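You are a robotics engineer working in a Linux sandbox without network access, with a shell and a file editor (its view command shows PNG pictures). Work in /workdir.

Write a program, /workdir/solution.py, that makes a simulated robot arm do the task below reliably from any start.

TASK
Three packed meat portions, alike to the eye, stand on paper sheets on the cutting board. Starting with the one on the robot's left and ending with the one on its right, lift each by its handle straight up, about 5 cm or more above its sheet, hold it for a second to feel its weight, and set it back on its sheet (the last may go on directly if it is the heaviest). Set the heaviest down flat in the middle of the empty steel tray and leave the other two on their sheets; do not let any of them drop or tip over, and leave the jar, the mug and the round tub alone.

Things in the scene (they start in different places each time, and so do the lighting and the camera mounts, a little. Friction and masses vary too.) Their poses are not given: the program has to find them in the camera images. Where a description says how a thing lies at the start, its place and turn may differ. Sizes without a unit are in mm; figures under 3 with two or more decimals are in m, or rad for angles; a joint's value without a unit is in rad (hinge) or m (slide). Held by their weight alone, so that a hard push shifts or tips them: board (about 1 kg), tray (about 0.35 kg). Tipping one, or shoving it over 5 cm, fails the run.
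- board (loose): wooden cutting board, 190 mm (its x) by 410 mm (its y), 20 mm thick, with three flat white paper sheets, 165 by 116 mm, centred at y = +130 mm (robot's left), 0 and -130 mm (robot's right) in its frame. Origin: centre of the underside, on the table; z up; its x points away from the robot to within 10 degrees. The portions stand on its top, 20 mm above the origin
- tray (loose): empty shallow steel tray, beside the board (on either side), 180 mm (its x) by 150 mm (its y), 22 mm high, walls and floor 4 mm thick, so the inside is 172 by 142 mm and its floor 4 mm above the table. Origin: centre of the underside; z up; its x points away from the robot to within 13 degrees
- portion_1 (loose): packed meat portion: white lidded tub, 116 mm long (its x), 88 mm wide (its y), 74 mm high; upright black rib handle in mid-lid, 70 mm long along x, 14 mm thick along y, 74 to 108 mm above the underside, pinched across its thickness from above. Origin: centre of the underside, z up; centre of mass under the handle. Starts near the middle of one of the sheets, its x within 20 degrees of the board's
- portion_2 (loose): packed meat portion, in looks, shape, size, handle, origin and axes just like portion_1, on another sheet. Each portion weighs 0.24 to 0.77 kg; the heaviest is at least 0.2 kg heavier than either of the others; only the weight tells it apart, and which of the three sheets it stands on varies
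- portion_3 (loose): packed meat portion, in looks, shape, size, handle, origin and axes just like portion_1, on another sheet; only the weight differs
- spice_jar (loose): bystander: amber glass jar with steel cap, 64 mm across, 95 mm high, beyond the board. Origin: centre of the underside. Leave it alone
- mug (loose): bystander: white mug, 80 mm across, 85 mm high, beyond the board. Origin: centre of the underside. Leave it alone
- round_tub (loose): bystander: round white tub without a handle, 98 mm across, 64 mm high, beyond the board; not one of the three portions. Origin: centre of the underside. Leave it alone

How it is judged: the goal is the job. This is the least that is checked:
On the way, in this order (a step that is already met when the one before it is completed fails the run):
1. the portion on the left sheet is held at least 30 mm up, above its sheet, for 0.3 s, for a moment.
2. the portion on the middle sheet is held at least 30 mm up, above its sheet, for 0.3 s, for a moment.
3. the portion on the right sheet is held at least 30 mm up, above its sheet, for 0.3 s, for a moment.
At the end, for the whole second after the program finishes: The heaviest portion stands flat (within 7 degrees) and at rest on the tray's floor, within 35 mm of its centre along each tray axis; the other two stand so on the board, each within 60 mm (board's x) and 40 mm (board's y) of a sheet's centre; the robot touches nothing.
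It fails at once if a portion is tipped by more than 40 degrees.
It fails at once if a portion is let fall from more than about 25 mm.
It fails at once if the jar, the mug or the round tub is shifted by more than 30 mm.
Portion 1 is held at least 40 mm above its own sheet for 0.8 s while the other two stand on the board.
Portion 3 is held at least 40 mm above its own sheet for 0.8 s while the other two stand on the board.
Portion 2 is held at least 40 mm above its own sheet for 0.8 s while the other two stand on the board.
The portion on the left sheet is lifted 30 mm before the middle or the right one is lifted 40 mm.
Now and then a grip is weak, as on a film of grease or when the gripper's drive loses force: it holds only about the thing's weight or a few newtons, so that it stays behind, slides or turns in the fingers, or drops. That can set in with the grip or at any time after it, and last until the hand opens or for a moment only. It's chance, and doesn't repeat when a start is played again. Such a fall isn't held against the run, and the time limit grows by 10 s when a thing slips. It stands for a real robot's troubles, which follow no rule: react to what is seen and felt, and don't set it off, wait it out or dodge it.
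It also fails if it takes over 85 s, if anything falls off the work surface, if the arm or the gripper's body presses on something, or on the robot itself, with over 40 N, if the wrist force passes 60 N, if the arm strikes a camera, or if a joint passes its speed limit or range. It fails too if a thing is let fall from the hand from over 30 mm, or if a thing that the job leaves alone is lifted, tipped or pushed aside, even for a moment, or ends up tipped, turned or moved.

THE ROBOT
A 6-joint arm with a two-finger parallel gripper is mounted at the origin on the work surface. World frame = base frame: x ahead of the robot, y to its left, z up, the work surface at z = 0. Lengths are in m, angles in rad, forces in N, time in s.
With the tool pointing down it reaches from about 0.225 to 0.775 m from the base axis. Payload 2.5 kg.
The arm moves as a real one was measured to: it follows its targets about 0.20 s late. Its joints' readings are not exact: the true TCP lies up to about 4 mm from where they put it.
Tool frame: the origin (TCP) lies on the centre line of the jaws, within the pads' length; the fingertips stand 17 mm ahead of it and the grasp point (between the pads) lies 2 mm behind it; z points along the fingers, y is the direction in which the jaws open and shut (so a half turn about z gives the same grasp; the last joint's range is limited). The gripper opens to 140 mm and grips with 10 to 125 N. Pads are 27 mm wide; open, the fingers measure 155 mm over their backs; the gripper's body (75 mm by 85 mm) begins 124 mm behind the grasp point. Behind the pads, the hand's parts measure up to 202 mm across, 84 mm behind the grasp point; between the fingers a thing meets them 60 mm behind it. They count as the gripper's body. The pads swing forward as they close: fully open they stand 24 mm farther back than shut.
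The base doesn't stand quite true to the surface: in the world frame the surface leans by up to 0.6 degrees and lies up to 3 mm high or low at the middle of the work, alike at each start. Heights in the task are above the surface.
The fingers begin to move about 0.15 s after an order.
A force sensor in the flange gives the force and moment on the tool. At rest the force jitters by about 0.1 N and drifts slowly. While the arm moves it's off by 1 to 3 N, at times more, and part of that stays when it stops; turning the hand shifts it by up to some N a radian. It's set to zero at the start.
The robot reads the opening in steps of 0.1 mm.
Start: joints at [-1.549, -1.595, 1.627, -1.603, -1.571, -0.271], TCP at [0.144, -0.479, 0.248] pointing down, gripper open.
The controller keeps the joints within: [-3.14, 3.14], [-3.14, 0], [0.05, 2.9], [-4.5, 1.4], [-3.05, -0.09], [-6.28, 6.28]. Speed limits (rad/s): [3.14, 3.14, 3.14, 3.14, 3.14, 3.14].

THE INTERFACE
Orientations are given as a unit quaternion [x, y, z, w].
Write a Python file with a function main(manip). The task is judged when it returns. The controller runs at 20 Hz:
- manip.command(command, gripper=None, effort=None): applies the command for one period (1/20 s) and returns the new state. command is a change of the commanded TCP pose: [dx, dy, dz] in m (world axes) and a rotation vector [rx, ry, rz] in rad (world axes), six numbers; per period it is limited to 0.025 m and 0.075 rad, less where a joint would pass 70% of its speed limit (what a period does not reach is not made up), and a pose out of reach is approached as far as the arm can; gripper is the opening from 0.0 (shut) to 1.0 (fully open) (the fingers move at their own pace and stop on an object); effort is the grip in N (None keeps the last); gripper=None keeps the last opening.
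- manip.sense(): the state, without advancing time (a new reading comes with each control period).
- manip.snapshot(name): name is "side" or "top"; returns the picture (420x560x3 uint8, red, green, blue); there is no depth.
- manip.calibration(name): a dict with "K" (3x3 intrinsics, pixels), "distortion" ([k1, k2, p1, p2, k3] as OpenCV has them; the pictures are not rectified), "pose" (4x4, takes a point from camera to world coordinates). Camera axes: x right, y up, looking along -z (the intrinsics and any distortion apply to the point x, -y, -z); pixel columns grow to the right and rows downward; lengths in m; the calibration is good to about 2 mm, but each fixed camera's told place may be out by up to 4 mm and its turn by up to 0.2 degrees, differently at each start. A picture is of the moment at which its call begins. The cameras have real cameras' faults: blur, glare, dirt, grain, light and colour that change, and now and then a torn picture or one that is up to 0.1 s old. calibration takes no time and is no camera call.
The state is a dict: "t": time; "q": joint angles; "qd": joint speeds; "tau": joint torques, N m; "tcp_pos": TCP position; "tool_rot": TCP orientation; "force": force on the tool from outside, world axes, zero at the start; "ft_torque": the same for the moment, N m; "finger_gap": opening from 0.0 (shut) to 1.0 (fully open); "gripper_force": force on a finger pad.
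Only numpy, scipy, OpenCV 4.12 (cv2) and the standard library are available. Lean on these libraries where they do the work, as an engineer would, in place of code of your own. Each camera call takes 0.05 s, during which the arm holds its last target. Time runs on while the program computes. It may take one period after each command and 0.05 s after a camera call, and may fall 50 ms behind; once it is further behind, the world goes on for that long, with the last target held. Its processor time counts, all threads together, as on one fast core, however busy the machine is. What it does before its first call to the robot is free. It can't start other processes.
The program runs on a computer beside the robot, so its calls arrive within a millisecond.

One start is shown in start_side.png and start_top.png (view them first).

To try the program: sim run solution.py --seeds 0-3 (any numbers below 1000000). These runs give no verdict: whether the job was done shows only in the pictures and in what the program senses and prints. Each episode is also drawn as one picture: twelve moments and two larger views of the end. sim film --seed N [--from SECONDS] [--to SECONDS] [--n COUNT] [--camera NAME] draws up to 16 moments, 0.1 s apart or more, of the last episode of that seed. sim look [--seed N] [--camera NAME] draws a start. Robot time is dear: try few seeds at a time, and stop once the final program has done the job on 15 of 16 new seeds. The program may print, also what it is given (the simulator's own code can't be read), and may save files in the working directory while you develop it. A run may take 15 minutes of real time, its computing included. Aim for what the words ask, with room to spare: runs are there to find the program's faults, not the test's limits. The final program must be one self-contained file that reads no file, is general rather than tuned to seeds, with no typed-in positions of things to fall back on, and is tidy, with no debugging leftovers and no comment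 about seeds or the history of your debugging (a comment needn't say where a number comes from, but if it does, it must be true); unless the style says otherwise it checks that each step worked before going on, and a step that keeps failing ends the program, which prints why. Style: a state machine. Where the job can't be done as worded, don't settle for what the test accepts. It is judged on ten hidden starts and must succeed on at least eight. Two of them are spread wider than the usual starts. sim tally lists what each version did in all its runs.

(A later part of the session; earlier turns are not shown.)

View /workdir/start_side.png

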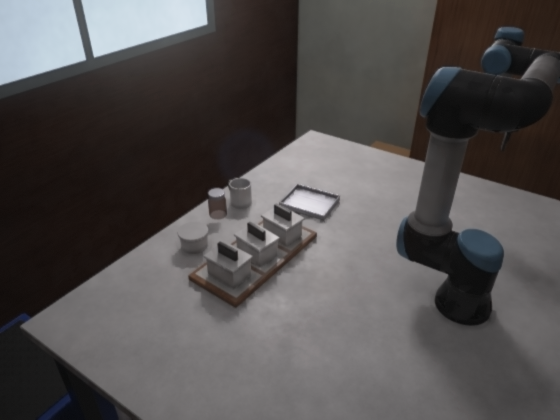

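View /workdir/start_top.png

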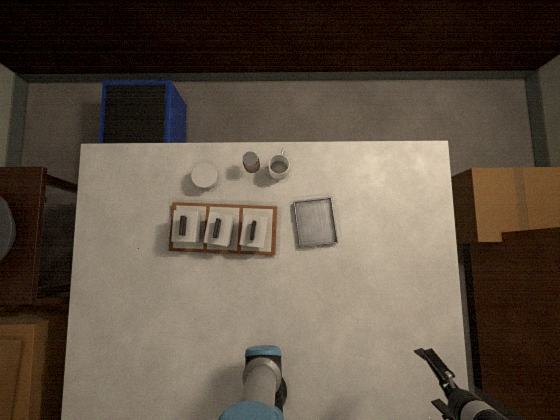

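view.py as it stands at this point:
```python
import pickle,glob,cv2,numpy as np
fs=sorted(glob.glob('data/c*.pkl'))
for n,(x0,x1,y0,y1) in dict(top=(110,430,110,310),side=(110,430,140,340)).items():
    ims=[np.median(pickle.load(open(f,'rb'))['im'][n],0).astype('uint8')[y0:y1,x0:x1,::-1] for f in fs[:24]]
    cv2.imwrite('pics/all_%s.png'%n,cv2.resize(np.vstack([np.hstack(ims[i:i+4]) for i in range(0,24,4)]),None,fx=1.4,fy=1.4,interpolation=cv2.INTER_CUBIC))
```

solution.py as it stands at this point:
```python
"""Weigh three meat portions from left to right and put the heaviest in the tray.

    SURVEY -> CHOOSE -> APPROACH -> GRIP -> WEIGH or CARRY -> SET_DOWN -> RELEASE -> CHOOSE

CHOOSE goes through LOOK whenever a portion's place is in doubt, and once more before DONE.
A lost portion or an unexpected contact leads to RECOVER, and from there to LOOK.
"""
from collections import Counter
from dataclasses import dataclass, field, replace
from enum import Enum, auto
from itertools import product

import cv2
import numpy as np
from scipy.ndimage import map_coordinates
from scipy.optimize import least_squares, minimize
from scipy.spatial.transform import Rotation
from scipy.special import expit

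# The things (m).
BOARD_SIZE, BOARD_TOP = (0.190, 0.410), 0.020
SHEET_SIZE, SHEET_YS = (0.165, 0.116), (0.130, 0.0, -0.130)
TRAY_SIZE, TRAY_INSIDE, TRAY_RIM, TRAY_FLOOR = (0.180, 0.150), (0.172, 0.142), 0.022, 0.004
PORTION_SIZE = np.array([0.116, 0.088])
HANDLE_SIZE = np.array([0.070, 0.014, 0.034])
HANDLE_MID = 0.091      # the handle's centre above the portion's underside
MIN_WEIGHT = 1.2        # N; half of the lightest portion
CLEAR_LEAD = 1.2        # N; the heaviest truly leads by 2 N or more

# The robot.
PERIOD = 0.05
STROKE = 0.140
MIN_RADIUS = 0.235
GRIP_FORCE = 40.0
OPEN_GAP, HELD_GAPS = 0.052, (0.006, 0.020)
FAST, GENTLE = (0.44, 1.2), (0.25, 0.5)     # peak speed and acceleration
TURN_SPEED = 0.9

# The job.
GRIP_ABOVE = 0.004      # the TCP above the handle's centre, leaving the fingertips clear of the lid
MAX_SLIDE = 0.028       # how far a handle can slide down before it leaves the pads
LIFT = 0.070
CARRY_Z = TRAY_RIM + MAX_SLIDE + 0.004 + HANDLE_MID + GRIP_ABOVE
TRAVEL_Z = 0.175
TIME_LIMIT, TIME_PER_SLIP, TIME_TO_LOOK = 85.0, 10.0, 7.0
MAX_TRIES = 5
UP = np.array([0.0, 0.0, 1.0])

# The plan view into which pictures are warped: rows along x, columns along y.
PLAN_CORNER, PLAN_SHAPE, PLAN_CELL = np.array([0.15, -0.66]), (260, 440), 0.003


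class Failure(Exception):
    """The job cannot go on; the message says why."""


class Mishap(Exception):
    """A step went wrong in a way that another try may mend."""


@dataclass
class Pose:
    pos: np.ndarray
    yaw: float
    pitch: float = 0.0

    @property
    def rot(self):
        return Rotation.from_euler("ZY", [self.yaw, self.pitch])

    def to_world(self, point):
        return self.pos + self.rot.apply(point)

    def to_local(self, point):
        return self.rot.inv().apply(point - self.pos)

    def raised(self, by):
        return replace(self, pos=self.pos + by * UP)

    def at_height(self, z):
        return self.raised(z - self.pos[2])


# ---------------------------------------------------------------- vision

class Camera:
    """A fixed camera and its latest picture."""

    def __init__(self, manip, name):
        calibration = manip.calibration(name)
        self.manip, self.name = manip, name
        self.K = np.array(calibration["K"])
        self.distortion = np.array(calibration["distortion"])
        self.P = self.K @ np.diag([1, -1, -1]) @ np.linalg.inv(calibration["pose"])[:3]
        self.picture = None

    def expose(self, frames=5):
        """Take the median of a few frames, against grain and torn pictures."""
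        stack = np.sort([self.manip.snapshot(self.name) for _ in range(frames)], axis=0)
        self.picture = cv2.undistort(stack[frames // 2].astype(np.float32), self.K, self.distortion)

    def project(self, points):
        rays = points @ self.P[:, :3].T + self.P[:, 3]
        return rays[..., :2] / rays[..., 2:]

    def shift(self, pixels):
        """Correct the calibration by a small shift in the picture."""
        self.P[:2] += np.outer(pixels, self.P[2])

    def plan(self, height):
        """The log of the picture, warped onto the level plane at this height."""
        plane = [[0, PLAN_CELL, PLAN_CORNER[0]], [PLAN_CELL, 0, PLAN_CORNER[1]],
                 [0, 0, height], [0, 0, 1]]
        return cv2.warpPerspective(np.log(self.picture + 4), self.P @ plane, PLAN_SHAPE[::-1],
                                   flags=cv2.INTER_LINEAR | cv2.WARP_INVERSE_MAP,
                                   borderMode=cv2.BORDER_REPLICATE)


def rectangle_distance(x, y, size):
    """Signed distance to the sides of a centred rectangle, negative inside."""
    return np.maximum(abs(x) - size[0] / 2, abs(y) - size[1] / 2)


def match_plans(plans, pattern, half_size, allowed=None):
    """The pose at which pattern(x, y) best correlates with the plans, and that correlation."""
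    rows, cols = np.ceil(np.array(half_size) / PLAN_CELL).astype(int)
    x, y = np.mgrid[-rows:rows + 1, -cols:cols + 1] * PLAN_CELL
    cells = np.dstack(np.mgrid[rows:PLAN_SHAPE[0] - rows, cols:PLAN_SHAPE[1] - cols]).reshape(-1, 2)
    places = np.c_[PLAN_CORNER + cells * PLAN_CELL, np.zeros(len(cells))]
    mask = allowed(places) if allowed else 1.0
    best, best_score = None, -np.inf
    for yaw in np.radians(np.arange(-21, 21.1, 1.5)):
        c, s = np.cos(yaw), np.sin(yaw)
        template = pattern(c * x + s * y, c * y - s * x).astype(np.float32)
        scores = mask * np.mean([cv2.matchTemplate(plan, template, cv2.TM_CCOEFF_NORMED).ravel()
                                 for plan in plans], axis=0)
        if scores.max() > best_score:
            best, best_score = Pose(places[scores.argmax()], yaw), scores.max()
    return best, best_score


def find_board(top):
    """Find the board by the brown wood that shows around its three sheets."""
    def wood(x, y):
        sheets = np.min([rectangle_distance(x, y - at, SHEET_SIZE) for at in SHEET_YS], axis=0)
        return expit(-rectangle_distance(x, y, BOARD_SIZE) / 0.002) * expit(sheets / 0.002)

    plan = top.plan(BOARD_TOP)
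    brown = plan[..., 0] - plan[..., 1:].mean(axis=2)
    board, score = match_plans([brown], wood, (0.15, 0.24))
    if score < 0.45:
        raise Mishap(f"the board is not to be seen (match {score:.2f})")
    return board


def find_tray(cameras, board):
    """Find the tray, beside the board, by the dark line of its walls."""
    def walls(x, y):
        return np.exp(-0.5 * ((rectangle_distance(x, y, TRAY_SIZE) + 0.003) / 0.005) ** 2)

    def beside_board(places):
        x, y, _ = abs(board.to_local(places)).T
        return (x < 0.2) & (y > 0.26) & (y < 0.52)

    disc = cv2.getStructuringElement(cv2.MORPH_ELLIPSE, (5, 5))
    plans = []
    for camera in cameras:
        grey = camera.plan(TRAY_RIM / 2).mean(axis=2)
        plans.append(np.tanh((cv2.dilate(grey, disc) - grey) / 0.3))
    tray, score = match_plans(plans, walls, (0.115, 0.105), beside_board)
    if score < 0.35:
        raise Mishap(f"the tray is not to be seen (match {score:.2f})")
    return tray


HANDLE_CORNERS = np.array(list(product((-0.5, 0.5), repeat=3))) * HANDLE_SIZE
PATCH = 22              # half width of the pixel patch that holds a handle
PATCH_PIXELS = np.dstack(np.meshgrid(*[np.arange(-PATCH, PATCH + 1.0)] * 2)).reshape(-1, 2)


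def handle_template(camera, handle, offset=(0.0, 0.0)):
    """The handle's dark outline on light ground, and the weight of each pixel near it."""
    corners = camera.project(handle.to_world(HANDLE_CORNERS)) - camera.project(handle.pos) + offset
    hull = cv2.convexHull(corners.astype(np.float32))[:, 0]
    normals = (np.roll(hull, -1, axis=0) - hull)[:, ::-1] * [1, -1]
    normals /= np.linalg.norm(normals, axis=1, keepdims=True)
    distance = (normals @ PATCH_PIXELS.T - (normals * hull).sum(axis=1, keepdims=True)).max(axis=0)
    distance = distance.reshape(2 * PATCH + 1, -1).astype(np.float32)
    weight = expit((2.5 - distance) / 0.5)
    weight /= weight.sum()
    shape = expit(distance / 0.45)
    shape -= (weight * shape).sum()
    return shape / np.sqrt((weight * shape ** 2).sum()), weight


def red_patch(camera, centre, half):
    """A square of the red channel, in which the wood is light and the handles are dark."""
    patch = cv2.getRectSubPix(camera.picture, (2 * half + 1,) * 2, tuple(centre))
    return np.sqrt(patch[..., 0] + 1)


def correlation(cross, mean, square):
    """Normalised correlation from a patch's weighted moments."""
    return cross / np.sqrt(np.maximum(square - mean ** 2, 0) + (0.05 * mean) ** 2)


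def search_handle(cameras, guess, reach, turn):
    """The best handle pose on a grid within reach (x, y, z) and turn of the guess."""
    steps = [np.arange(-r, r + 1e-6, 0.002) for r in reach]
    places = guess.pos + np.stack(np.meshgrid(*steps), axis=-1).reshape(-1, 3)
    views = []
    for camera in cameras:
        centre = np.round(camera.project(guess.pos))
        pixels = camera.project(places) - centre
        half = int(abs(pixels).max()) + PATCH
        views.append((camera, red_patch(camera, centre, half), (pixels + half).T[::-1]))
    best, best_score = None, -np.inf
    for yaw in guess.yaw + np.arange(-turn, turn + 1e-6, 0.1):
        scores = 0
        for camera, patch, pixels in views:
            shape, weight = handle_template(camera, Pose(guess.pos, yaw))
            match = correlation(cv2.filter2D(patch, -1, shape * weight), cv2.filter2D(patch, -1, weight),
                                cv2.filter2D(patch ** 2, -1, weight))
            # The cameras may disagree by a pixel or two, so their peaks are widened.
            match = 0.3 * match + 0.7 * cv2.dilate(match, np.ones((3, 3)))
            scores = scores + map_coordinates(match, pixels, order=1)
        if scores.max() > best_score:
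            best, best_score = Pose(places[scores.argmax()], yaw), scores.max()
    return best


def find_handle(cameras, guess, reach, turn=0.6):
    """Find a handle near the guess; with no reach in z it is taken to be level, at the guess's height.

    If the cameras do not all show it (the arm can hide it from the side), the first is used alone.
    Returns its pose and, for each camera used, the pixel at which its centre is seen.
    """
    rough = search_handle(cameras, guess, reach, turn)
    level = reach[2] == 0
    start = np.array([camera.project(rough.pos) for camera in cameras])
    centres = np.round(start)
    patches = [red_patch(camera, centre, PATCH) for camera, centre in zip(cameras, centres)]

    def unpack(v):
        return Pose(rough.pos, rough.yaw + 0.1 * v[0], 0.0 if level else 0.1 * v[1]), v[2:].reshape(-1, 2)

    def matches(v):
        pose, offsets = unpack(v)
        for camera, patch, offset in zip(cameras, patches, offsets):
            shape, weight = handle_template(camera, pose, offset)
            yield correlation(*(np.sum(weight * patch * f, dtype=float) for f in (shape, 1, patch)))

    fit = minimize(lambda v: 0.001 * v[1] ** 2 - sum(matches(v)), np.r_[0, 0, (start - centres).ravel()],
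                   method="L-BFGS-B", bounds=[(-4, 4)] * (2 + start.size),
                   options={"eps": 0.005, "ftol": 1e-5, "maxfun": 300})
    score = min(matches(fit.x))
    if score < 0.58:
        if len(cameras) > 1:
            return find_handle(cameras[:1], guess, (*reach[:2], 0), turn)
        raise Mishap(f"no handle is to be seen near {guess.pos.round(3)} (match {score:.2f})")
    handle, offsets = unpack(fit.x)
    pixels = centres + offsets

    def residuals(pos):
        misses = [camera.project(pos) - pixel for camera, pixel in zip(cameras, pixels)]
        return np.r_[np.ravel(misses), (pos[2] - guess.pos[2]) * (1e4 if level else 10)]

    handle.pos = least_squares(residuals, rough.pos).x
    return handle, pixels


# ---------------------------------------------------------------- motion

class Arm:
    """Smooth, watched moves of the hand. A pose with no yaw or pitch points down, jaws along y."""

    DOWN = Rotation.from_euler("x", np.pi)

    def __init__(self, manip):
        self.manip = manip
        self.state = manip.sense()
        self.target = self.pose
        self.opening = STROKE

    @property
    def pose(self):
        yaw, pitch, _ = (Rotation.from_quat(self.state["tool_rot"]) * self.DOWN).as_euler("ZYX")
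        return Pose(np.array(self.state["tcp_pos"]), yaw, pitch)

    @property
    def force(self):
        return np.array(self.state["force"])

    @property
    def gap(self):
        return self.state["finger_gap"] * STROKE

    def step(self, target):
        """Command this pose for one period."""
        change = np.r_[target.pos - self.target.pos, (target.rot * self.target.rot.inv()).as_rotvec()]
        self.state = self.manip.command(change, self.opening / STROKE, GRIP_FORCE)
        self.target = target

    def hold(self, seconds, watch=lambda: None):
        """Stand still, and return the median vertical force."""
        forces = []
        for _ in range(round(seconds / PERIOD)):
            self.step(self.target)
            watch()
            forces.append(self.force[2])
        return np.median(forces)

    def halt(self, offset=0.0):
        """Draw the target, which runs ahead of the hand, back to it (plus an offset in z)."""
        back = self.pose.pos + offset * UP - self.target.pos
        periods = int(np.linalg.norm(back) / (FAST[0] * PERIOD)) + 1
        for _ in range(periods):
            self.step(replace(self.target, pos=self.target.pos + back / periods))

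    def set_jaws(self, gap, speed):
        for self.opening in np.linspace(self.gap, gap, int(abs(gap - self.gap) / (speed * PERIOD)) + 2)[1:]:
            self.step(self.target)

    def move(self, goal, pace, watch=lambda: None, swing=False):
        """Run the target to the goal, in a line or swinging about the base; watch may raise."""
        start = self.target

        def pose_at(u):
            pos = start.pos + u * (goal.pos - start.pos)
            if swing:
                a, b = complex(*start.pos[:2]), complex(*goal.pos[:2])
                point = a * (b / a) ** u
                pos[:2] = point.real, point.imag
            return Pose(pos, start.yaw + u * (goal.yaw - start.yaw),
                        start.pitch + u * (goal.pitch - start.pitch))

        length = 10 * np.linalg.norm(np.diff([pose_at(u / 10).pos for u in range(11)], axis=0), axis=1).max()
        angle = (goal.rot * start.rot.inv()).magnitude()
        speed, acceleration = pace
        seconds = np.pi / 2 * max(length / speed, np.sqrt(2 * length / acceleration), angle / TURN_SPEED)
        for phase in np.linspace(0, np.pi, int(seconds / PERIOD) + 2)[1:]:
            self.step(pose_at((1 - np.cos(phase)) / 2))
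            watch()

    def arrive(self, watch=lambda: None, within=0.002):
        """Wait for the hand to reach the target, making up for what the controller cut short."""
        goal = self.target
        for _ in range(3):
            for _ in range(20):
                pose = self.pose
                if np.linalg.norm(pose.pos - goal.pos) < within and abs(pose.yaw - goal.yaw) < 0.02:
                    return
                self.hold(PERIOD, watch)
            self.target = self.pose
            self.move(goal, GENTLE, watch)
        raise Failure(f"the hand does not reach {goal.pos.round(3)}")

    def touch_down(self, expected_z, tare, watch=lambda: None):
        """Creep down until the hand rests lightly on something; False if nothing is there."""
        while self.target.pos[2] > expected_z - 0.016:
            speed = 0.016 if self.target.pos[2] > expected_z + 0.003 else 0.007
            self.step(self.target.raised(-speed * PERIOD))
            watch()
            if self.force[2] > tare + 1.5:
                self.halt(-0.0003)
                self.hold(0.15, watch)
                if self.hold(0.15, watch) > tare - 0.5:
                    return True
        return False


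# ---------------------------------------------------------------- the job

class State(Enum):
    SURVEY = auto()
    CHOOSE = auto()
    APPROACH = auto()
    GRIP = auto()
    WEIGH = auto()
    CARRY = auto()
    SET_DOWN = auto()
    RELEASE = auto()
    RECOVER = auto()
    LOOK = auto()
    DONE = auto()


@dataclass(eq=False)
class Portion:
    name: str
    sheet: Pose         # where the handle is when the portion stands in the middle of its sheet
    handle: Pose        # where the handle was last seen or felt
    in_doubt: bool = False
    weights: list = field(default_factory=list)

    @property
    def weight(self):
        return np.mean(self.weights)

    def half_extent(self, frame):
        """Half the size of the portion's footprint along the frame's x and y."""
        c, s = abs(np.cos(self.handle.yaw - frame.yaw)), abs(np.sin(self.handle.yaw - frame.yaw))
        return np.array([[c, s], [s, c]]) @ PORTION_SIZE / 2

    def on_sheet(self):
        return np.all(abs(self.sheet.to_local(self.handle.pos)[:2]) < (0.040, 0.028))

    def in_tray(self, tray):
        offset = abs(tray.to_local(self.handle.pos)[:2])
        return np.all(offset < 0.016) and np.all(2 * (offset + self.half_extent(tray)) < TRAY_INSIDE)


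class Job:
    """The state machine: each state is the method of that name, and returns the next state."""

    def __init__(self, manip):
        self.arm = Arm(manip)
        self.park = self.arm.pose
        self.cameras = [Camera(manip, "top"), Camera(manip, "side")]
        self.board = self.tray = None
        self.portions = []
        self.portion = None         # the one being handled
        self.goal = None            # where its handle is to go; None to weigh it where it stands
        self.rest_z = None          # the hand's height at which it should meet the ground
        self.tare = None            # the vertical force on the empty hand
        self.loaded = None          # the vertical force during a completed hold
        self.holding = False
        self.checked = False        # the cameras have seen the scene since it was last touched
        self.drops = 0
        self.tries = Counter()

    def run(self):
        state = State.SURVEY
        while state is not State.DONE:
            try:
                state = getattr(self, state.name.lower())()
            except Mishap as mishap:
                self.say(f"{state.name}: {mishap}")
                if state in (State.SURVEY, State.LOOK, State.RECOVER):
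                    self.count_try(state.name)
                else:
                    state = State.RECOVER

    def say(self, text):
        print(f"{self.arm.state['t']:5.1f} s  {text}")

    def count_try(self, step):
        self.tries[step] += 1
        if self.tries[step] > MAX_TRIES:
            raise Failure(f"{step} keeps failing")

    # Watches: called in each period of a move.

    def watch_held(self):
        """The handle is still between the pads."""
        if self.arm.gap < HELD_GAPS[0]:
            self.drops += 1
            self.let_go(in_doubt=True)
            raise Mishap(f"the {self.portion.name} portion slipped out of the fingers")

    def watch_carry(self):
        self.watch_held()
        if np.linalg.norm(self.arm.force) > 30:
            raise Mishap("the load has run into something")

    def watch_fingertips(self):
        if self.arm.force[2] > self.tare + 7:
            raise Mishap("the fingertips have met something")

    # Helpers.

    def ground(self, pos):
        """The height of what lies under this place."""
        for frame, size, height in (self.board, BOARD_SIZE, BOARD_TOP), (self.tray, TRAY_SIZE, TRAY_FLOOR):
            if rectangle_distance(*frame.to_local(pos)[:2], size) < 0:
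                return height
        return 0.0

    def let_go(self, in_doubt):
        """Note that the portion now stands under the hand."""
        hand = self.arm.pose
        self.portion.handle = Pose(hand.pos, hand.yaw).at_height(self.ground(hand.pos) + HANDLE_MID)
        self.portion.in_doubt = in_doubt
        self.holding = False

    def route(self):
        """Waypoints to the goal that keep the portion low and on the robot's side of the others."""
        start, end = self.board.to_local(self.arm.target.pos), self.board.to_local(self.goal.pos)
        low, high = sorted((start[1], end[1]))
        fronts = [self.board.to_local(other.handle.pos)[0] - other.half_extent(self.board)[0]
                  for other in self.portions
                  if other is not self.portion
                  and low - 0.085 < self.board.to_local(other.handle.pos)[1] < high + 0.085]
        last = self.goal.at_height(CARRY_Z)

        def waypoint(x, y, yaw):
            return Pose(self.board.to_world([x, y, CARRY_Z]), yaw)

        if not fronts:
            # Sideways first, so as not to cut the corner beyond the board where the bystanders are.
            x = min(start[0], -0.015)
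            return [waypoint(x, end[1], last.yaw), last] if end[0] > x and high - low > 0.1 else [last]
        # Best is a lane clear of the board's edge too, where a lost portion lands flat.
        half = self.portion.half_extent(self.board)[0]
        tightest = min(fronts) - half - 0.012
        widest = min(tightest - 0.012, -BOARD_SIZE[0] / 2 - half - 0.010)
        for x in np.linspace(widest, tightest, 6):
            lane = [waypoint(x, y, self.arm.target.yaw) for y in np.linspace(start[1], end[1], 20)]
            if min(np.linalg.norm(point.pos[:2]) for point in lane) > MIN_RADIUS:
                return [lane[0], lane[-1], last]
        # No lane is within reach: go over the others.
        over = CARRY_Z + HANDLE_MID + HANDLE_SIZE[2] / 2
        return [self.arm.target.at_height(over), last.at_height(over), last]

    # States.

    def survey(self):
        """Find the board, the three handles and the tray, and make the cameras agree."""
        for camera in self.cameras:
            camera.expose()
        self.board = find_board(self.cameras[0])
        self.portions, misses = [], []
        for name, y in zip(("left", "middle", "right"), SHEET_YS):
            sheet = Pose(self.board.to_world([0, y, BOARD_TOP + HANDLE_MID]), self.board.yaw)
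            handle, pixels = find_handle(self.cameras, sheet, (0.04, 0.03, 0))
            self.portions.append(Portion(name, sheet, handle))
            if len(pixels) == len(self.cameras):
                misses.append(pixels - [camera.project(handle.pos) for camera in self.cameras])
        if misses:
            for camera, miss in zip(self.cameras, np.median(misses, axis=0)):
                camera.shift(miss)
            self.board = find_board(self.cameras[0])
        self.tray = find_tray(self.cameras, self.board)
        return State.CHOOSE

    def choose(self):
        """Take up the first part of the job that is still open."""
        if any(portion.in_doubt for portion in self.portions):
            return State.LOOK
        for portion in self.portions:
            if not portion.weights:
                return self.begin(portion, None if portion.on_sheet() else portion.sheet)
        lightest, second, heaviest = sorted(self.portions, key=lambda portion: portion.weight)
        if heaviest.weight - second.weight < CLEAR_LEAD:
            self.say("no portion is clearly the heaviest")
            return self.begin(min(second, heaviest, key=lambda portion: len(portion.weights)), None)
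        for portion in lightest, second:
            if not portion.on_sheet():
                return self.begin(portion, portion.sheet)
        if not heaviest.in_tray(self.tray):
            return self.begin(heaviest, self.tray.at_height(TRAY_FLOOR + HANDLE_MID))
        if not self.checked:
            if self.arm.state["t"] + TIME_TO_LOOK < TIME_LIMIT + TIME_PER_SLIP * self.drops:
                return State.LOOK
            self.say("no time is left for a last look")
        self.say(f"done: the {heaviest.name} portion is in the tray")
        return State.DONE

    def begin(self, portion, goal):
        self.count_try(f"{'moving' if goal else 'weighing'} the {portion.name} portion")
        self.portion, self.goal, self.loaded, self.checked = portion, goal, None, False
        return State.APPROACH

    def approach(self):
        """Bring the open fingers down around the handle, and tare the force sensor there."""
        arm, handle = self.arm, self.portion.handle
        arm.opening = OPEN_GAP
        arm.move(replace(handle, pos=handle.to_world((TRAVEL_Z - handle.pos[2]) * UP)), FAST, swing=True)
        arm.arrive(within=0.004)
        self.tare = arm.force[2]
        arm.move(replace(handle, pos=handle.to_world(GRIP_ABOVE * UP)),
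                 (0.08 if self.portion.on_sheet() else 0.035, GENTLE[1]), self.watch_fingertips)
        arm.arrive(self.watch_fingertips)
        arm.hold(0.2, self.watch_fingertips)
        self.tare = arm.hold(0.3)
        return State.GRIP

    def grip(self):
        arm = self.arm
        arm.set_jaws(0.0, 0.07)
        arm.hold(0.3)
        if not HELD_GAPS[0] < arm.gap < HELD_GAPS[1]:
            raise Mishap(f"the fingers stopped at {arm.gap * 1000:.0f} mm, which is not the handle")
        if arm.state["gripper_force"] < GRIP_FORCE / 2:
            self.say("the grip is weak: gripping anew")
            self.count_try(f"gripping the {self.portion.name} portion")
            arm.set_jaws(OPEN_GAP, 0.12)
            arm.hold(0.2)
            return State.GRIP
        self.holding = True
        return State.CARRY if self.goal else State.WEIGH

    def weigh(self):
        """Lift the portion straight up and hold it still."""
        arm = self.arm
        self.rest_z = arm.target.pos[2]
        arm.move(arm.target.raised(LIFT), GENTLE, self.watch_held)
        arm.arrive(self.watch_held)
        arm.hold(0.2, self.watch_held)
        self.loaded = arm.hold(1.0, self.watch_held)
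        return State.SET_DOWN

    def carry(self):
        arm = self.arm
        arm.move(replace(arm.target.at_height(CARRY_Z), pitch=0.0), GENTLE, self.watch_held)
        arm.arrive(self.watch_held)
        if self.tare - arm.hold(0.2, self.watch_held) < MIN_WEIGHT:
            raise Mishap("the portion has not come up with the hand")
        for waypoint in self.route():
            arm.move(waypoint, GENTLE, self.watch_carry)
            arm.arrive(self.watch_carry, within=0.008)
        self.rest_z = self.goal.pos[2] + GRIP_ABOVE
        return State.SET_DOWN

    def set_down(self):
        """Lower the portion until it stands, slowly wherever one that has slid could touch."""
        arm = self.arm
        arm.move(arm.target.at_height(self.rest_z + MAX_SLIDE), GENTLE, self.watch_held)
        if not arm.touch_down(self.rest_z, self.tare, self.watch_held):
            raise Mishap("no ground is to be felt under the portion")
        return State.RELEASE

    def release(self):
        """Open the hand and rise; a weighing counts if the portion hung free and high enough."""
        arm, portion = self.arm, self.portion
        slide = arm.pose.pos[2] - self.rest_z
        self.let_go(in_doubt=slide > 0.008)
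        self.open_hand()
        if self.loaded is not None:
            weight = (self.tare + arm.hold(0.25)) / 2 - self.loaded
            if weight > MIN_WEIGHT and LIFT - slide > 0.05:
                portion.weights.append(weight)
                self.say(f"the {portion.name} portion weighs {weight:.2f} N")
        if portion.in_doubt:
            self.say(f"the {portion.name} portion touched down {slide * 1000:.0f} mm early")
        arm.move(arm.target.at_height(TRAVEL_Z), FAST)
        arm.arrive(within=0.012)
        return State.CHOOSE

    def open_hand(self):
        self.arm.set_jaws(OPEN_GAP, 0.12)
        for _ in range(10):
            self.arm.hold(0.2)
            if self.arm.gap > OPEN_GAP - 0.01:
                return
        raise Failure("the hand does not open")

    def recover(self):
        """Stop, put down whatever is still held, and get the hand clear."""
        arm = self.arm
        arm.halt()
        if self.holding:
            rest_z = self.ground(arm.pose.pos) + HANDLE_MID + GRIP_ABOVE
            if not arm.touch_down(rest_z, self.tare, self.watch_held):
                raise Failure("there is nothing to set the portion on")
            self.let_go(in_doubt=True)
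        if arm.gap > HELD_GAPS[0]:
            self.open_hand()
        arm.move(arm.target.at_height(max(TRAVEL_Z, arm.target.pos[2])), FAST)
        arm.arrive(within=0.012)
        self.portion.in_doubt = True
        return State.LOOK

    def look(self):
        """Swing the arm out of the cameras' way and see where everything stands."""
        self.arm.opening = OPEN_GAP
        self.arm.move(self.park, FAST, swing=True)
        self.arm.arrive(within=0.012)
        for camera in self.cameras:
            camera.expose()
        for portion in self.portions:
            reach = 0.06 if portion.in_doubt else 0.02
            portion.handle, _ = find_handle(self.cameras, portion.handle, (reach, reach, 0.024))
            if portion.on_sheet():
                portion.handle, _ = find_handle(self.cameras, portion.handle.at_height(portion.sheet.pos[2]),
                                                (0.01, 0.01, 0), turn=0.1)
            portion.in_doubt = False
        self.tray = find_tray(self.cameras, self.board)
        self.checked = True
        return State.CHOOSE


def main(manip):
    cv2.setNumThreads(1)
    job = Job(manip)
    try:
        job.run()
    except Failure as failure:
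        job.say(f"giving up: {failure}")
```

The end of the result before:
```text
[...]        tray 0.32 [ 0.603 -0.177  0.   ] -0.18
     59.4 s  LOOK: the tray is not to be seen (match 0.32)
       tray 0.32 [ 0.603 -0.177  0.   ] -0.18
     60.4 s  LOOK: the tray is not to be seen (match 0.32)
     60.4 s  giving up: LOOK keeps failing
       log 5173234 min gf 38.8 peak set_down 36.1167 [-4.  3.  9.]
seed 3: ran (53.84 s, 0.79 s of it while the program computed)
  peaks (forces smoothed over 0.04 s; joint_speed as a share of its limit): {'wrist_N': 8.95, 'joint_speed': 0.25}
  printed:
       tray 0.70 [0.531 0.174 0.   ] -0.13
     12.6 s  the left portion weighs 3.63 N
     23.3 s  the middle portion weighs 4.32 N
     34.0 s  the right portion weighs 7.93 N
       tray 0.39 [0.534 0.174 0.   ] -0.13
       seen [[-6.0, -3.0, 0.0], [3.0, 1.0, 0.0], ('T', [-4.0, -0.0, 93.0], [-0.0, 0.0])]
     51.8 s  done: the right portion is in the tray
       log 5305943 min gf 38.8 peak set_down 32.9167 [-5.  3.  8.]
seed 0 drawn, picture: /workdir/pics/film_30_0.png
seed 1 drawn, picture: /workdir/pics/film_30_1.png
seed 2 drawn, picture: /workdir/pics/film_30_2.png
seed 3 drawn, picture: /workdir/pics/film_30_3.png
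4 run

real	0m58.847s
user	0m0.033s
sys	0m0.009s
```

```bash
cd /workdir; python3 - <<'E'
s=open('solution.py').read()
a=s.index('    def plan(self'); b=s.index('def rectangle_distance')
s=s[:a]+'''    def warp(self, image, height):
        """An image of this camera's, warped into the plan view of the level plane at this height."""
        plane = [[0, PLAN_CELL, PLAN_CORNER[0]], [PLAN_CELL, 0, PLAN_CORNER[1]],
                 [0, 0, height], [0, 0, 1]]
        return cv2.warpPerspective(image, self.P @ plane, PLAN_SHAPE[::-1],
                                   flags=cv2.INTER_LINEAR | cv2.WARP_INVERSE_MAP,
                                   borderMode=cv2.BORDER_REPLICATE)

    def plan(self, height):
        """The plan view of the picture's logarithm, in which contrast is free of the exposure."""
        return self.warp(np.log(self.picture + 4), height)

    def hidden(self, handles, height):
        """The plan view's cells that are hidden by the portions with these handles."""
        mask = np.zeros(self.picture.shape[:2], np.uint8)
        for handle in handles:
            pixels = self.project(handle.to_world(TUB_CORNERS)).round().astype(np.int32)
            cv2.fillConvexPoly(mask, cv2.convexHull(pixels), 255)
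        return self.warp(mask, height) > 0


'''+s[b:]
s=s.replace('''HANDLE_CORNERS = np.array(list(product((-0.5, 0.5), repeat=3))) * HANDLE_SIZE
''','')
s=s.replace('''MIN_WEIGHT =''','''HANDLE_CORNERS = np.array(list(product((-0.5, 0.5), repeat=3))) * HANDLE_SIZE
TUB_CORNERS = np.array(list(product(*np.outer(PORTION_SIZE, (-0.5, 0.5)), (-HANDLE_MID, -HANDLE_SIZE[2] / 2))))
MIN_WEIGHT =''',1)
s=s.replace('def find_tray(cameras, board):','def find_tray(cameras, board, handles):')
s=s.replace('''        plans.append(np.tanh((cv2.dilate(grey, disc) - grey) / 0.3))
''','''        shown = ~camera.hidden(handles, TRAY_RIM / 2)
        plans.append(shown * np.tanh((cv2.dilate(shown * grey, disc) - grey) / 0.3))
''')
s=s.replace('find_tray(self.cameras, self.board)','find_tray(self.cameras, self.board, [portion.handle for portion in self.portions])')
open('solution.py','w').write(s)
E
cat > tt.py <<'E'
import pickle,glob
import solution as S
from solution import *
sc=[]
mp=S.match_plans
def m2(*a):
    r=mp(*a); sc.append(r[1]); global PL; PL=a[0]; return r
S.match_plans=m2
class M:
    def __init__(s,d): s.d=d; s.I=list(d['I'])
    def calibration(s,n): return s.d['cal'][n]
    def snapshot(s,n): return s.I.pop(0)[1]
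    def sense(s): return s.d['L'][0]
rows=[]
for f in sorted(glob.glob('data/r*.pkl')):
    d=pickle.load(open(f,'rb')); m=M(d); j=Job(m); j.survey(); s0=sc[-1]
    r,c=((j.tray.pos[:2]-PLAN_CORNER)/PLAN_CELL).round().astype(int)
    def tiles():
        T=[np.exp(k.plan(.011))[r-45:r+45,c-45:c+45,::-1] for k in j.cameras]+[np.dstack([p[r-45:r+45,c-45:c+45]]*3) for p in PL]
        return [t/t.max()*255 for t in T]
    row=tiles()
    m.I=d['I'][-10:]
    for k in j.cameras:k.expose()
    h,_=find_handle(j.cameras,j.tray.at_height(.095),(.03,.03,.02))
    t=find_tray(j.cameras,j.board,[h]+[p.handle for p in j.portions])
    print(f,'%.2f %.2f'%(s0,sc[-1]),((t.pos-j.tray.pos)*1e3).round(),round(t.yaw-j.tray.yaw,2),(j.tray.to_local(h.pos)*1e3).round())
    rows.append(np.hstack(row+tiles()))
cv2.imwrite('pics/t.png',cv2.resize(np.vstack(rows[:8]),None,fx=2.2,fy=2.2))
E
python3 tt.py
```

View /workdir/pics/t.png

```text
data/r5076274.pkl 0.70 0.55 [-6.  3.  0.] 0.0 [-1.  7. 94.]
data/r5173234.pkl 0.54 0.51 [ 3. 12.  0.] 0.03 [ 2. 19. 95.]
data/r5225114.pkl 0.66 0.59 [0. 6. 0.] 0.03 [ 1.  4. 95.]
data/r5305943.pkl 0.70 0.55 [3. 3. 0.] 0.0 [-1. -0. 93.]
[ WARN:0@3.423] global loadsave.cpp:1063 imwrite_ Unsupported depth image for selected encoder is fallbacked to CV_8U.
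```

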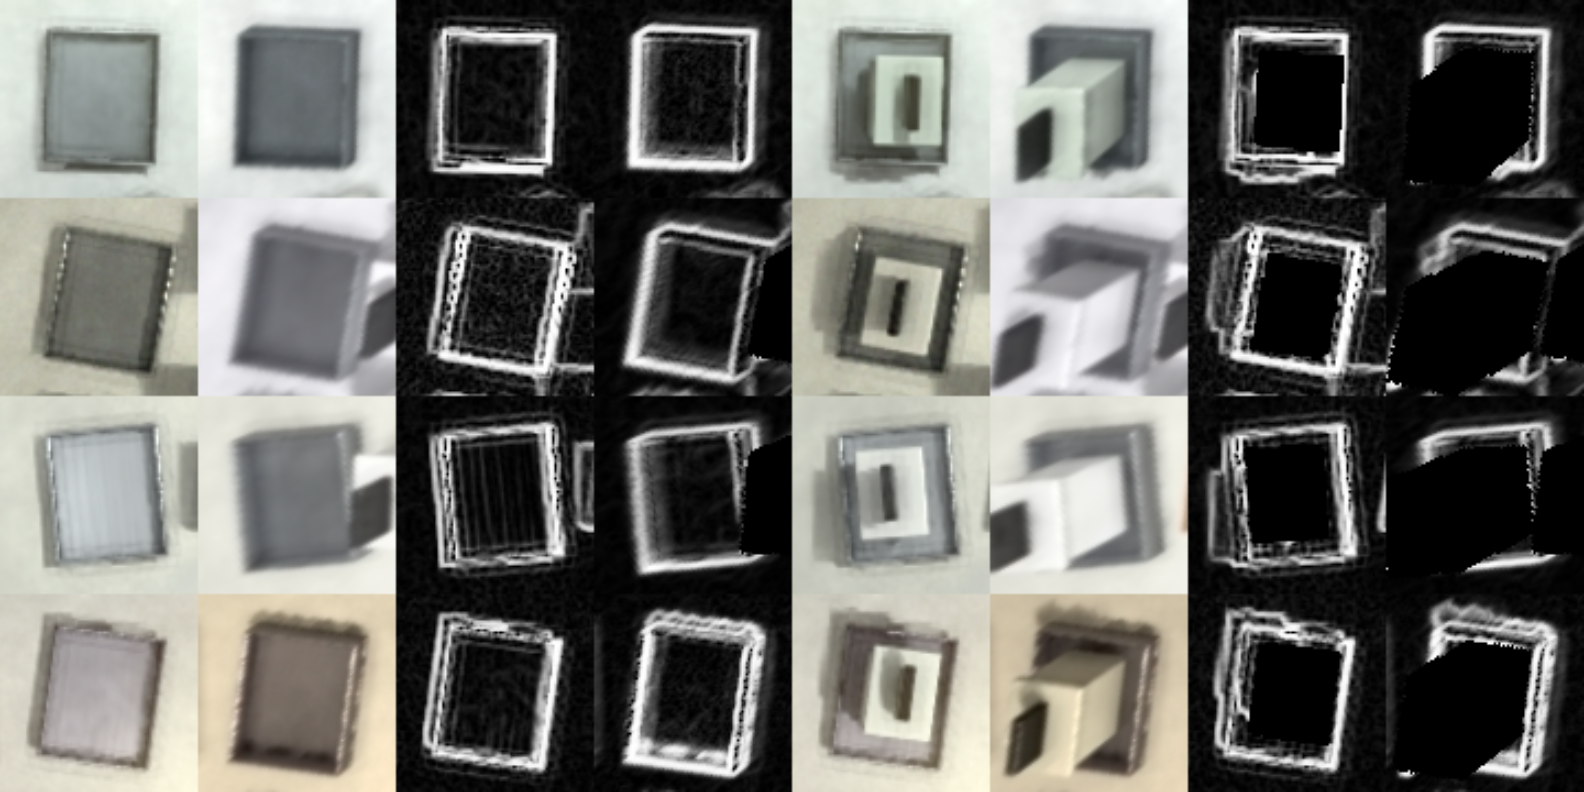

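```bash
cd /workdir; python3 - <<'E'
s=open('solution.py').read()
a=s.index('    plans = []\n'); b=s.index('    if score < 0.35')
s=s[:a]+'''    grey = top.plan(TRAY_RIM / 2).mean(axis=2)
    shown = ~top.hidden(handles, TRAY_RIM / 2)
    dark_lines = shown * np.tanh((cv2.dilate(shown * grey, disc) - grey) / 0.6)
    tray, score = match_plan(dark_lines, walls, (0.115, 0.105), beside_board)
'''+s[b:]
s=s.replace('def find_tray(cameras,','def find_tray(top,').replace('find_tray(self.cameras,','find_tray(self.cameras[0],')
s=s.replace('def match_plans(plans,','def match_plan(plan,').replace('with the plans, and','with the plan, and').replace('match_plans([brown]','match_plan(brown')
s=s.replace('''np.mean([cv2.matchTemplate(plan, template, cv2.TM_CCOEFF_NORMED).ravel()
                                 for plan in plans], axis=0)''','cv2.matchTemplate(plan, template, cv2.TM_CCOEFF_NORMED).ravel()')
open('solution.py','w').write(s)
E
sed -i 's/match_plans/match_plan/g; s/PL=a\[0\]/PL=[a[0]]/' tt.py; python3 tt.py 2>/dev/null
cat > t2.py <<'E'
import pickle,glob
import solution as S, vis
from solution import *
sc=[]
mp=S.match_plan
def m2(*a):
    r=mp(*a); sc.append(r[1]); return r
S.match_plan=m2
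class M:
    def __init__(s,d): s.d=d; s.i=0
    def calibration(s,n): return s.d['cal'][n]
    def snapshot(s,n): s.i+=1; return s.d['im'][n][s.i%7]
    def sense(s): return s.d['s']
T=[]
for f in sorted(glob.glob('data/c*.pkl')):
    j=Job(M(pickle.load(open(f,'rb')))); j.survey(); o=vis.find_tray(j.cameras,j.board)
    print(f,'%.2f'%sc[-1],((o.pos-j.tray.pos)*1e3).round(),round(o.yaw-j.tray.yaw,2))
    c=j.cameras[0]; ce=np.round(c.project(j.tray.pos)); p=cv2.getRectSubPix(c.picture,(71,71),tuple(ce))
    p=cv2.resize((p/p.max()*255).astype('uint8')[...,::-1],None,fx=3,fy=3)
    q=(c.project(j.tray.to_world(np.array(list(product((-.09,.09),(-.075,.075),(.022,))))))-ce+35.5)*3-.5
    for x in q: cv2.circle(p,tuple(x.round().astype(int)),2,(0,0,255),-1)
    T.append(p)
cv2.imwrite('pics/t.png',np.vstack([np.hstack(T[i:i+8]) for i in (0,8,16)]))
E
python3 t2.py
```

View /workdir/pics/t.png

```text
data/c5048186.pkl 0.78 [0. 0. 0.] 0.0
data/c5076274.pkl 0.81 [-3.  0.  0.] -0.03
data/c5083012.pkl 0.84 [3. 0. 0.] 0.0
data/c5122722.pkl 0.74 [0. 0. 0.] 0.0
data/c5129348.pkl 0.82 [0. 0. 0.] 0.0
data/c5147048.pkl 0.69 [3. 3. 0.] 0.0
data/c5157128.pkl 0.76 [ 0. -3.  0.] 0.0
data/c5164855.pkl 0.76 [ 0. -3.  0.] 0.0
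data/c5173234.pkl 0.76 [ 0. -3.  0.] 0.0
data/c5189722.pkl 0.79 [0. 0. 0.] 0.0
data/c5225114.pkl 0.71 [ 0. -6.  0.] 0.0
data/c5267167.pkl 0.78 [0. 0. 0.] 0.0
data/c5271846.pkl 0.70 [ 0. -6.  0.] 0.0
data/c5297053.pkl 0.80 [0. 0. 0.] -0.03
data/c5305943.pkl 0.75 [0. 0. 0.] 0.03
data/c5380133.pkl 0.76 [0. 0. 0.] 0.0
data/c5384067.pkl 0.82 [0. 0. 0.] 0.0
data/c5385474.pkl 0.68 [0. 3. 0.] 0.0
data/c5389366.pkl 0.77 [0. 0. 0.] 0.0
data/c5391598.pkl 0.73 [3. 3. 0.] 0.0
data/c5409373.pkl 0.80 [0. 0. 0.] 0.0
data/c5433079.pkl 0.82 [0. 0. 0.] 0.0
data/c5445422.pkl 0.73 [3. 0. 0.] 0.03
data/c5456834.pkl 0.75 [ 3. -9.  0.] -0.05
```

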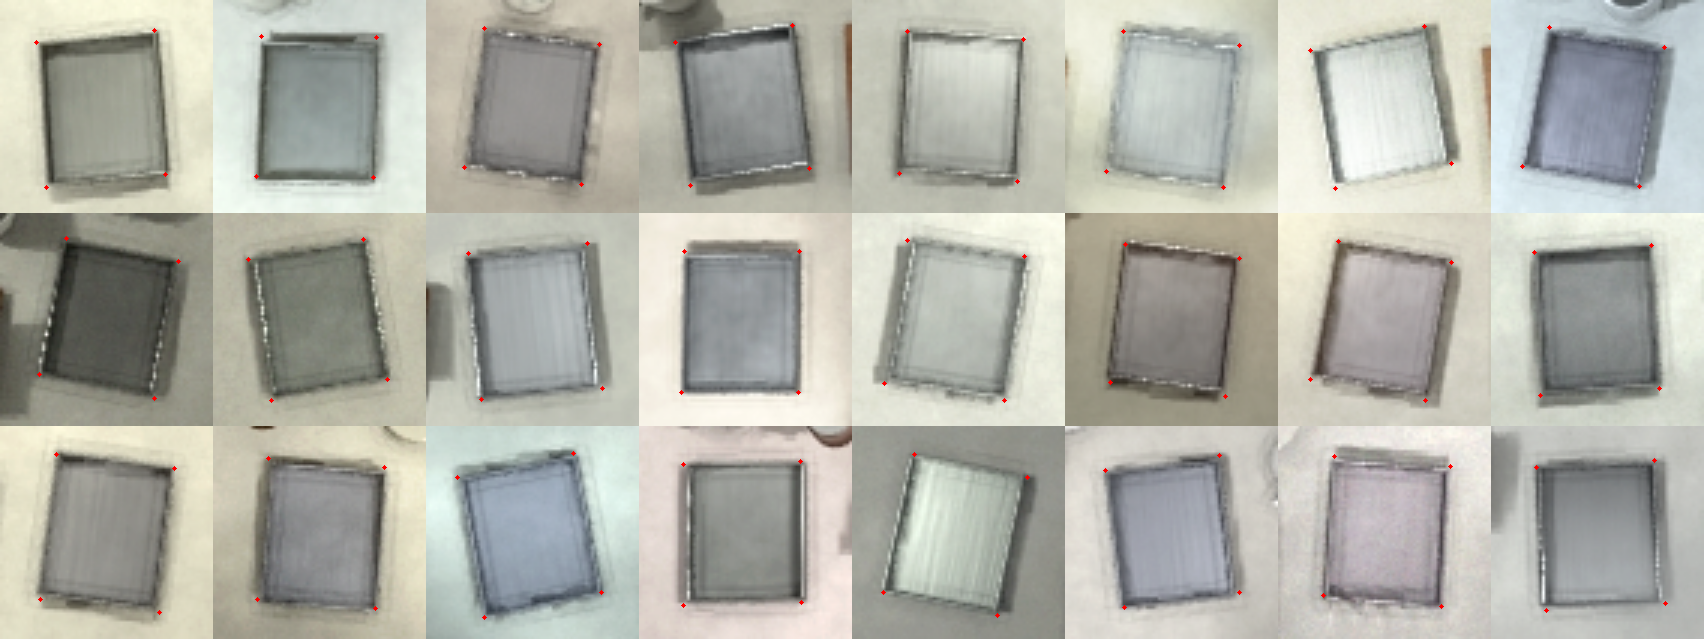

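```bash
cd /workdir; sed -i 's/find_tray(j.cameras,/find_tray(j.cameras[0],/' tt.py; python3 tt.py 2>&1 | grep -v WARN; sed -i 's/offset < 0.016/offset < 0.020/' solution.py; python3 mkdev.py; sim run dev.py --seeds 4-11 | grep -v drawn
```

```text
data/r5076274.pkl 0.81 0.66 [-6.  3.  0.] 0.0 [-4.  6. 94.]
data/r5173234.pkl 0.76 0.81 [0. 0. 0.] 0.0 [ 2.  6. 95.]
data/r5225114.pkl 0.71 0.73 [0. 0. 0.] 0.03 [ 0. -2. 95.]
data/r5305943.pkl 0.75 0.75 [3. 0. 0.] 0.0 [-1. -0. 93.]
seed 4: ran (51.48 s, 0.82 s of it while the program computed)
  peaks (forces smoothed over 0.04 s; joint_speed as a share of its limit): {'wrist_N': 9.6, 'joint_speed': 0.24}
  printed:
       tray 0.84 [ 0.546 -0.153  0.   ] -0.13
     14.8 s  the left portion weighs 4.49 N
     25.4 s  the middle portion weighs 3.86 N
     36.0 s  the right portion weighs 8.44 N
       tray 0.84 [ 0.546 -0.156  0.   ] -0.13
       seen [[-0.0, 17.0, -0.0], [6.0, 19.0, 0.0], ('T', [-0.0, 11.0, 97.0], [-0.0, 1.0])]
     49.4 s  done: the right portion is in the tray
       log 5083012 min gf 38.8 peak carry 42.1 [ 5. -3. -9.]
seed 5: ran (60.41 s, 0.96 s of it while the program computed)
  peaks (forces smoothed over 0.04 s; joint_speed as a share of its limit): {'wrist_N': 7.75, 'joint_speed': 0.25}
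  printed:
       tray 0.76 [0.588 0.099 0.   ] -0.18
      6.5 s  WEIGH: the left portion slipped out of the fingers
       tray 0.76 [0.588 0.099 0.   ] -0.18
       seen [[10.0, 8.0, 0.0], [11.0, 9.0, -0.0], [3.0, 6.0, 0.0]]
     21.3 s  the left portion weighs 7.65 N
     32.0 s  the middle portion weighs 3.59 N
     42.7 s  the right portion weighs 4.64 N
       tray 0.78 [0.588 0.099 0.   ] -0.18
       seen [('T', [-0.0, 3.0, 94.0], [-2.0, 1.0]), [11.0, 13.0, -0.0], [3.0, 11.0, 0.0]]
     58.3 s  done: the left portion is in the tray
       log 5164855 min gf 0.0 peak set_down 53.6917 [-5. -2.  8.]
seed 6: ran (55.19 s, 0.64 s of it while the program computed)
  peaks (forces smoothed over 0.04 s; joint_speed as a share of its limit): {'wrist_N': 7.7, 'joint_speed': 0.27}
  printed:
       tray 0.73 [ 0.633 -0.318  0.   ] -0.08
     13.4 s  the left portion weighs 7.61 N
     24.1 s  the middle portion weighs 4.74 N
     34.6 s  the right portion weighs 3.86 N
       tray 0.76 [ 0.63  -0.318  0.   ] -0.08
       seen [('T', [4.0, 3.0, 96.0], [-1.0, 1.0]), [14.0, 9.0, 0.0], [-5.0, 9.0, 0.0]]
     53.1 s  done: the left portion is in the tray
       log 5445422 min gf 38.8 peak set_down 12.4 [-10.  -1.   8.]
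seed 7: ran (53.93 s, 0.63 s of it while the program computed)
  peaks (forces smoothed over 0.04 s; joint_speed as a share of its limit): {'wrist_N': 12.55, 'joint_speed': 0.32}
  printed:
       tray 0.78 [0.444 0.258 0.   ] 0.13
     12.4 s  the left portion weighs 3.62 N
     23.1 s  the middle portion weighs 3.03 N
     33.7 s  the right portion weighs 7.57 N
       tray 0.73 [0.444 0.258 0.   ] 0.13
       seen [[2.0, 2.0, -0.0], [1.0, 5.0, -0.0], ('T', [-2.0, 2.0, 93.0], [-0.0, -0.0])]
     51.9 s  done: the right portion is in the tray
       log 5048186 min gf 38.8 peak set_down 11.3583 [-7.  3. 13.]
seed 8: ran (56.86 s, 0.76 s of it while the program computed)
  peaks (forces smoothed over 0.04 s; joint_speed as a share of its limit): {'wrist_N': 8.4, 'joint_speed': 0.29}
  printed:
       tray 0.68 [ 0.582 -0.105  0.   ] -0.05
     14.7 s  the left portion weighs 7.71 N
     25.3 s  the middle portion weighs 4.35 N
     36.0 s  the right portion weighs 5.03 N
       tray 0.72 [ 0.579 -0.108  0.   ] -0.05
       seen [('T', [4.0, 6.0, 96.0], [0.0, -1.0]), [-9.0, 7.0, 0.0], [-1.0, 6.0, 0.0]]
     54.7 s  done: the left portion is in the tray
       log 5385474 min gf 38.8 peak weigh 8.925 [ 8.  1. -9.]
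seed 9: ran (73.0 s, 1.3 s of it while the program computed)
  peaks (forces smoothed over 0.04 s; joint_speed as a share of its limit): {'wrist_N': 9.27, 'joint_speed': 0.26}
  printed:
       tray 0.76 [0.552 0.213 0.   ] 0.18
      6.4 s  the grip is weak: gripping anew
     14.2 s  the left portion weighs 7.10 N
     24.8 s  the middle portion weighs 3.46 N
     29.9 s  WEIGH: the right portion slipped out of the fingers
       tray 0.76 [0.552 0.213 0.   ] 0.18
       seen [[-2.0, 12.0, 0.0], [7.0, 20.0, 0.0], [5.0, 11.0, -0.0]]
     45.1 s  the right portion weighs 4.62 N
     50.6 s  CARRY: the left portion slipped out of the fingers
       tray 0.76 [0.552 0.213 0.   ] 0.18
       seen [[-1.0, 20.0, 0.0], [7.0, 21.0, 0.0], [7.0, 19.0, -0.0]]
       tray 0.64 [0.552 0.216 0.   ] 0.18
       seen [('T', [0.0, 2.0, 93.0], [1.0, -2.0]), [7.0, 21.0, 0.0], [7.0, 18.0, -0.0]]
     71.0 s  done: the left portion is in the tray
       log 5157128 min gf 0.0 peak set_down 13.1333 [-5.  4.  9.]
seed 10: ran (51.58 s, 0.72 s of it while the program computed)
  peaks (forces smoothed over 0.04 s; joint_speed as a share of its limit): {'wrist_N': 7.3, 'joint_speed': 0.25}
  printed:
       tray 0.82 [ 0.576 -0.165  0.   ] 0.16
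     14.6 s  the left portion weighs 3.87 N
     25.2 s  the middle portion weighs 3.15 N
     35.9 s  the right portion weighs 7.26 N
       tray 0.83 [ 0.576 -0.165  0.   ] 0.16
       seen [[9.0, 13.0, -0.0], [4.0, 14.0, -0.0], ('T', [2.0, 7.0, 97.0], [-1.0, 1.0])]
     49.4 s  done: the right portion is in the tray
       log 5433079 min gf 38.8 peak weigh 30.2167 [ 1. -3. -8.]
seed 11: ran (66.43 s, 1.03 s of it while the program computed)
  peaks (forces smoothed over 0.04 s; joint_speed as a share of its limit): {'wrist_N': 12.78, 'joint_speed': 0.32}
  printed:
       tray 0.70 [ 0.456 -0.102  0.   ] -0.13
     13.7 s  the left portion weighs 3.11 N
     24.4 s  the middle portion weighs 7.27 N
     28.8 s  the grip is weak: gripping anew
     31.0 s  WEIGH: the right portion slipped out of the fingers
       tray 0.71 [ 0.456 -0.102  0.   ] -0.13
       seen [[8.0, 4.0, -0.0], [-2.0, 3.0, -0.0], [4.0, 16.0, 0.0]]
     47.4 s  the right portion weighs 4.25 N
       tray 0.73 [ 0.456 -0.102  0.   ] -0.13
       seen [[7.0, 4.0, -0.0], ('T', [4.0, 5.0, 96.0], [-0.0, 4.0]), [4.0, 21.0, 0.0]]
     64.4 s  done: the middle portion is in the tray
       log 5147048 min gf 0.0 peak set_down 46.325 [-3.  1. 13.]
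8 run
```

```bash
cd /workdir; cat > t3.py <<'E'
import pickle,glob
from solution import *
np.set_printoptions(precision=1,suppress=True,linewidth=200)
class M:
    def __init__(s,d): s.d=d; s.I=list(d['I'][-10:])
    def calibration(s,n): return s.d['cal'][n]
    def snapshot(s,n): return s.I.pop(0)[1]
R=[]
for f in sorted(glob.glob('data/r*.pkl')):
    d=pickle.load(open(f,'rb')); m=M(d); cs=[Camera(m,n) for n in('top','side')]
    for c in cs:c.expose()
    L=d['L']; rel=[a for a,b in zip(L,L[1:]) if a['st']=='set_down' and b['st']=='release']
    print(f,'touch z',np.array([a['tcp_pos'][2]*1e3 for a in rel]))
    for a in rel:
        try: h,px=find_handle(cs,Pose(a['tcp_pos'],0).at_height(.111 if a['tcp_pos'][2]>.108 else .095),(.014,.014,0))
        except Mishap: continue
        if len(px)<2: continue
        r=[]
        for w in(1e4,300,100,10):
            p=least_squares(lambda p:np.r_[np.ravel([c.project(p)-x for c,x in zip(cs,px)]),(p[2]-h.pos[2])*w],h.pos).x
            r.append(h.rot.inv().apply(p-a['tcp_pos'])[1]*1e3)
        R.append(r+[(p[2]-h.pos[2])*1e3])
    for i in range(1,len(L)):
        if L[i-1]['hold'] and not L[i]['hold'] and L[i]['st']=='recover':
            for s in L[i-15:i+2:2]: print('    ',s['st'],'%.2f z%.1f gap %.1f gf %.1f'%(s['t'],s['tcp_pos'][2]*1e3,s['finger_gap']*140,s['gripper_force']),s['force'])
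print(np.mean(R,0),np.std(R,0),np.abs(R).max(0))
E
python3 t3.py; ls pics | grep film
```

```text
data/r5048186.pkl touch z [115.2 115.2 115.3  99. ]
data/r5076274.pkl touch z [115.2 121.5 115.3  99.2]
data/r5083012.pkl touch z [115.2 115.2 115.3  99.2]
data/r5147048.pkl touch z [120.2 115.3 115.2  99.3]
     grip 30.32 z115.2 gap 12.4 gf 39.5 [1.1 1.3 3.5]
     grip 30.42 z115.1 gap 12.8 gf 28.9 [1.9 1.4 1.4]
     weigh 30.52 z115.1 gap 13.0 gf 25.4 [ 2.8  1.1 -0.2]
     weigh 30.62 z116.0 gap 13.0 gf 24.8 [ 2.5  1.2 -2.7]
     weigh 30.72 z119.7 gap 13.0 gf 22.6 [ 2.3  0.8 -2.8]
     weigh 30.82 z126.7 gap 13.0 gf 19.2 [ 2.1  0.9 -1.9]
     weigh 30.92 z136.6 gap 12.4 gf 22.4 [ 2.9  0.7 -2.2]
     weigh 31.02 z148.3 gap 0.3 gf 0.0 [ 2.9  0.6 -0. ]
     recover 31.12 z158.8 gap 0.0 gf 0.0 [2.2 1.2 2.2]
data/r5157128.pkl touch z [115.1 115.2 115.3  99.1]
     grip 29.18 z115.3 gap 12.4 gf 39.4 [-1.6  3.2  2.2]
     grip 29.28 z115.3 gap 12.4 gf 39.5 [-1.7  3.5  2.1]
     weigh 29.38 z115.3 gap 12.4 gf 39.5 [-1.7  3.4  2.4]
     weigh 29.48 z115.4 gap 12.7 gf 31.2 [-1.3  3.2 -2.7]
     weigh 29.58 z117.3 gap 12.7 gf 29.5 [-1.3  2.2 -2.5]
     weigh 29.68 z122.7 gap 12.7 gf 26.0 [-1.9  3.  -2.4]
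     weigh 29.78 z131.3 gap 12.7 gf 21.4 [-1.4  3.2 -2.4]
     weigh 29.88 z142.3 gap 4.6 gf 0.0 [-1.9  3.1  0.1]
     recover 29.98 z153.0 gap 0.0 gf 0.0 [-1.4  4.6  1.9]
     grip 49.86 z115.3 gap 12.4 gf 39.5 [-2.9  3.4  4.4]
     carry 49.96 z115.3 gap 12.4 gf 39.5 [-2.9  3.5  4.1]
     carry 50.06 z115.4 gap 12.4 gf 38.9 [-1.2  3.4 -3.8]
     carry 50.16 z117.1 gap 12.2 gf 38.9 [-1.2  3.6 -4.8]
     carry 50.26 z121.9 gap 12.1 gf 38.9 [-1.6  3.5 -5.2]
     carry 50.36 z128.9 gap 11.6 gf 38.9 [-1.   3.2 -5.5]
     carry 50.46 z136.4 gap 11.0 gf 38.9 [-1.5  3.2 -4.5]
     carry 50.56 z143.0 gap 1.2 gf 0.0 [-0.8  3.9 -0.3]
     recover 50.66 z146.1 gap 0.0 gf 0.0 [-1.6  3.7  0.3]
data/r5164855.pkl touch z [116.  115.2 115.3  98.8]
     grip 5.81 z115.3 gap 12.4 gf 39.4 [-2.1 -3.8  3.3]
     grip 5.91 z115.3 gap 12.4 gf 39.5 [-2.2 -3.6  3.5]
     weigh 6.01 z115.3 gap 12.4 gf 39.5 [-2.  -3.6  3.2]
     weigh 6.11 z115.4 gap 12.4 gf 38.9 [-1.2 -4.1 -2.5]
     weigh 6.21 z117.4 gap 12.2 gf 38.9 [-2.2 -4.1 -3.1]
     weigh 6.31 z122.7 gap 11.9 gf 38.9 [-2.6 -3.9 -3.6]
     weigh 6.41 z131.3 gap 11.5 gf 38.9 [-2.  -4.1 -3.1]
     weigh 6.51 z142.3 gap 5.1 gf 0.0 [ 1.  -4.2  1.8]
     recover 6.61 z153.0 gap 0.0 gf 0.0 [-2.  -2.8  1.2]
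data/r5173234.pkl touch z [115.4 115.3 115.1  99.1]
data/r5225114.pkl touch z [115.2 115.2 115.3  98.6]
data/r5305943.pkl touch z [115.1 115.2 115.2  99.5]
data/r5385474.pkl touch z [115.2 115.2 115.2  98.8]
data/r5433079.pkl touch z [115.2 115.2 115.3  99.3]
data/r5445422.pkl touch z [115.3 115.3 115.3  98.5]
[ 4.2  3.6  2.6  2.2 -6.6] [2.4 2.2 2.1 2.2 4.5] [ 9.7  9.2  8.4  8.  17.7]
film_26_0.png
film_26_1.png
film_30_0.png
film_30_1.png
film_30_2.png
film_30_3.png
film_38_10.png
film_38_11.png
film_38_4.png
film_38_5.png
film_38_6.png
film_38_7.png
film_38_8.png
film_38_9.png
```

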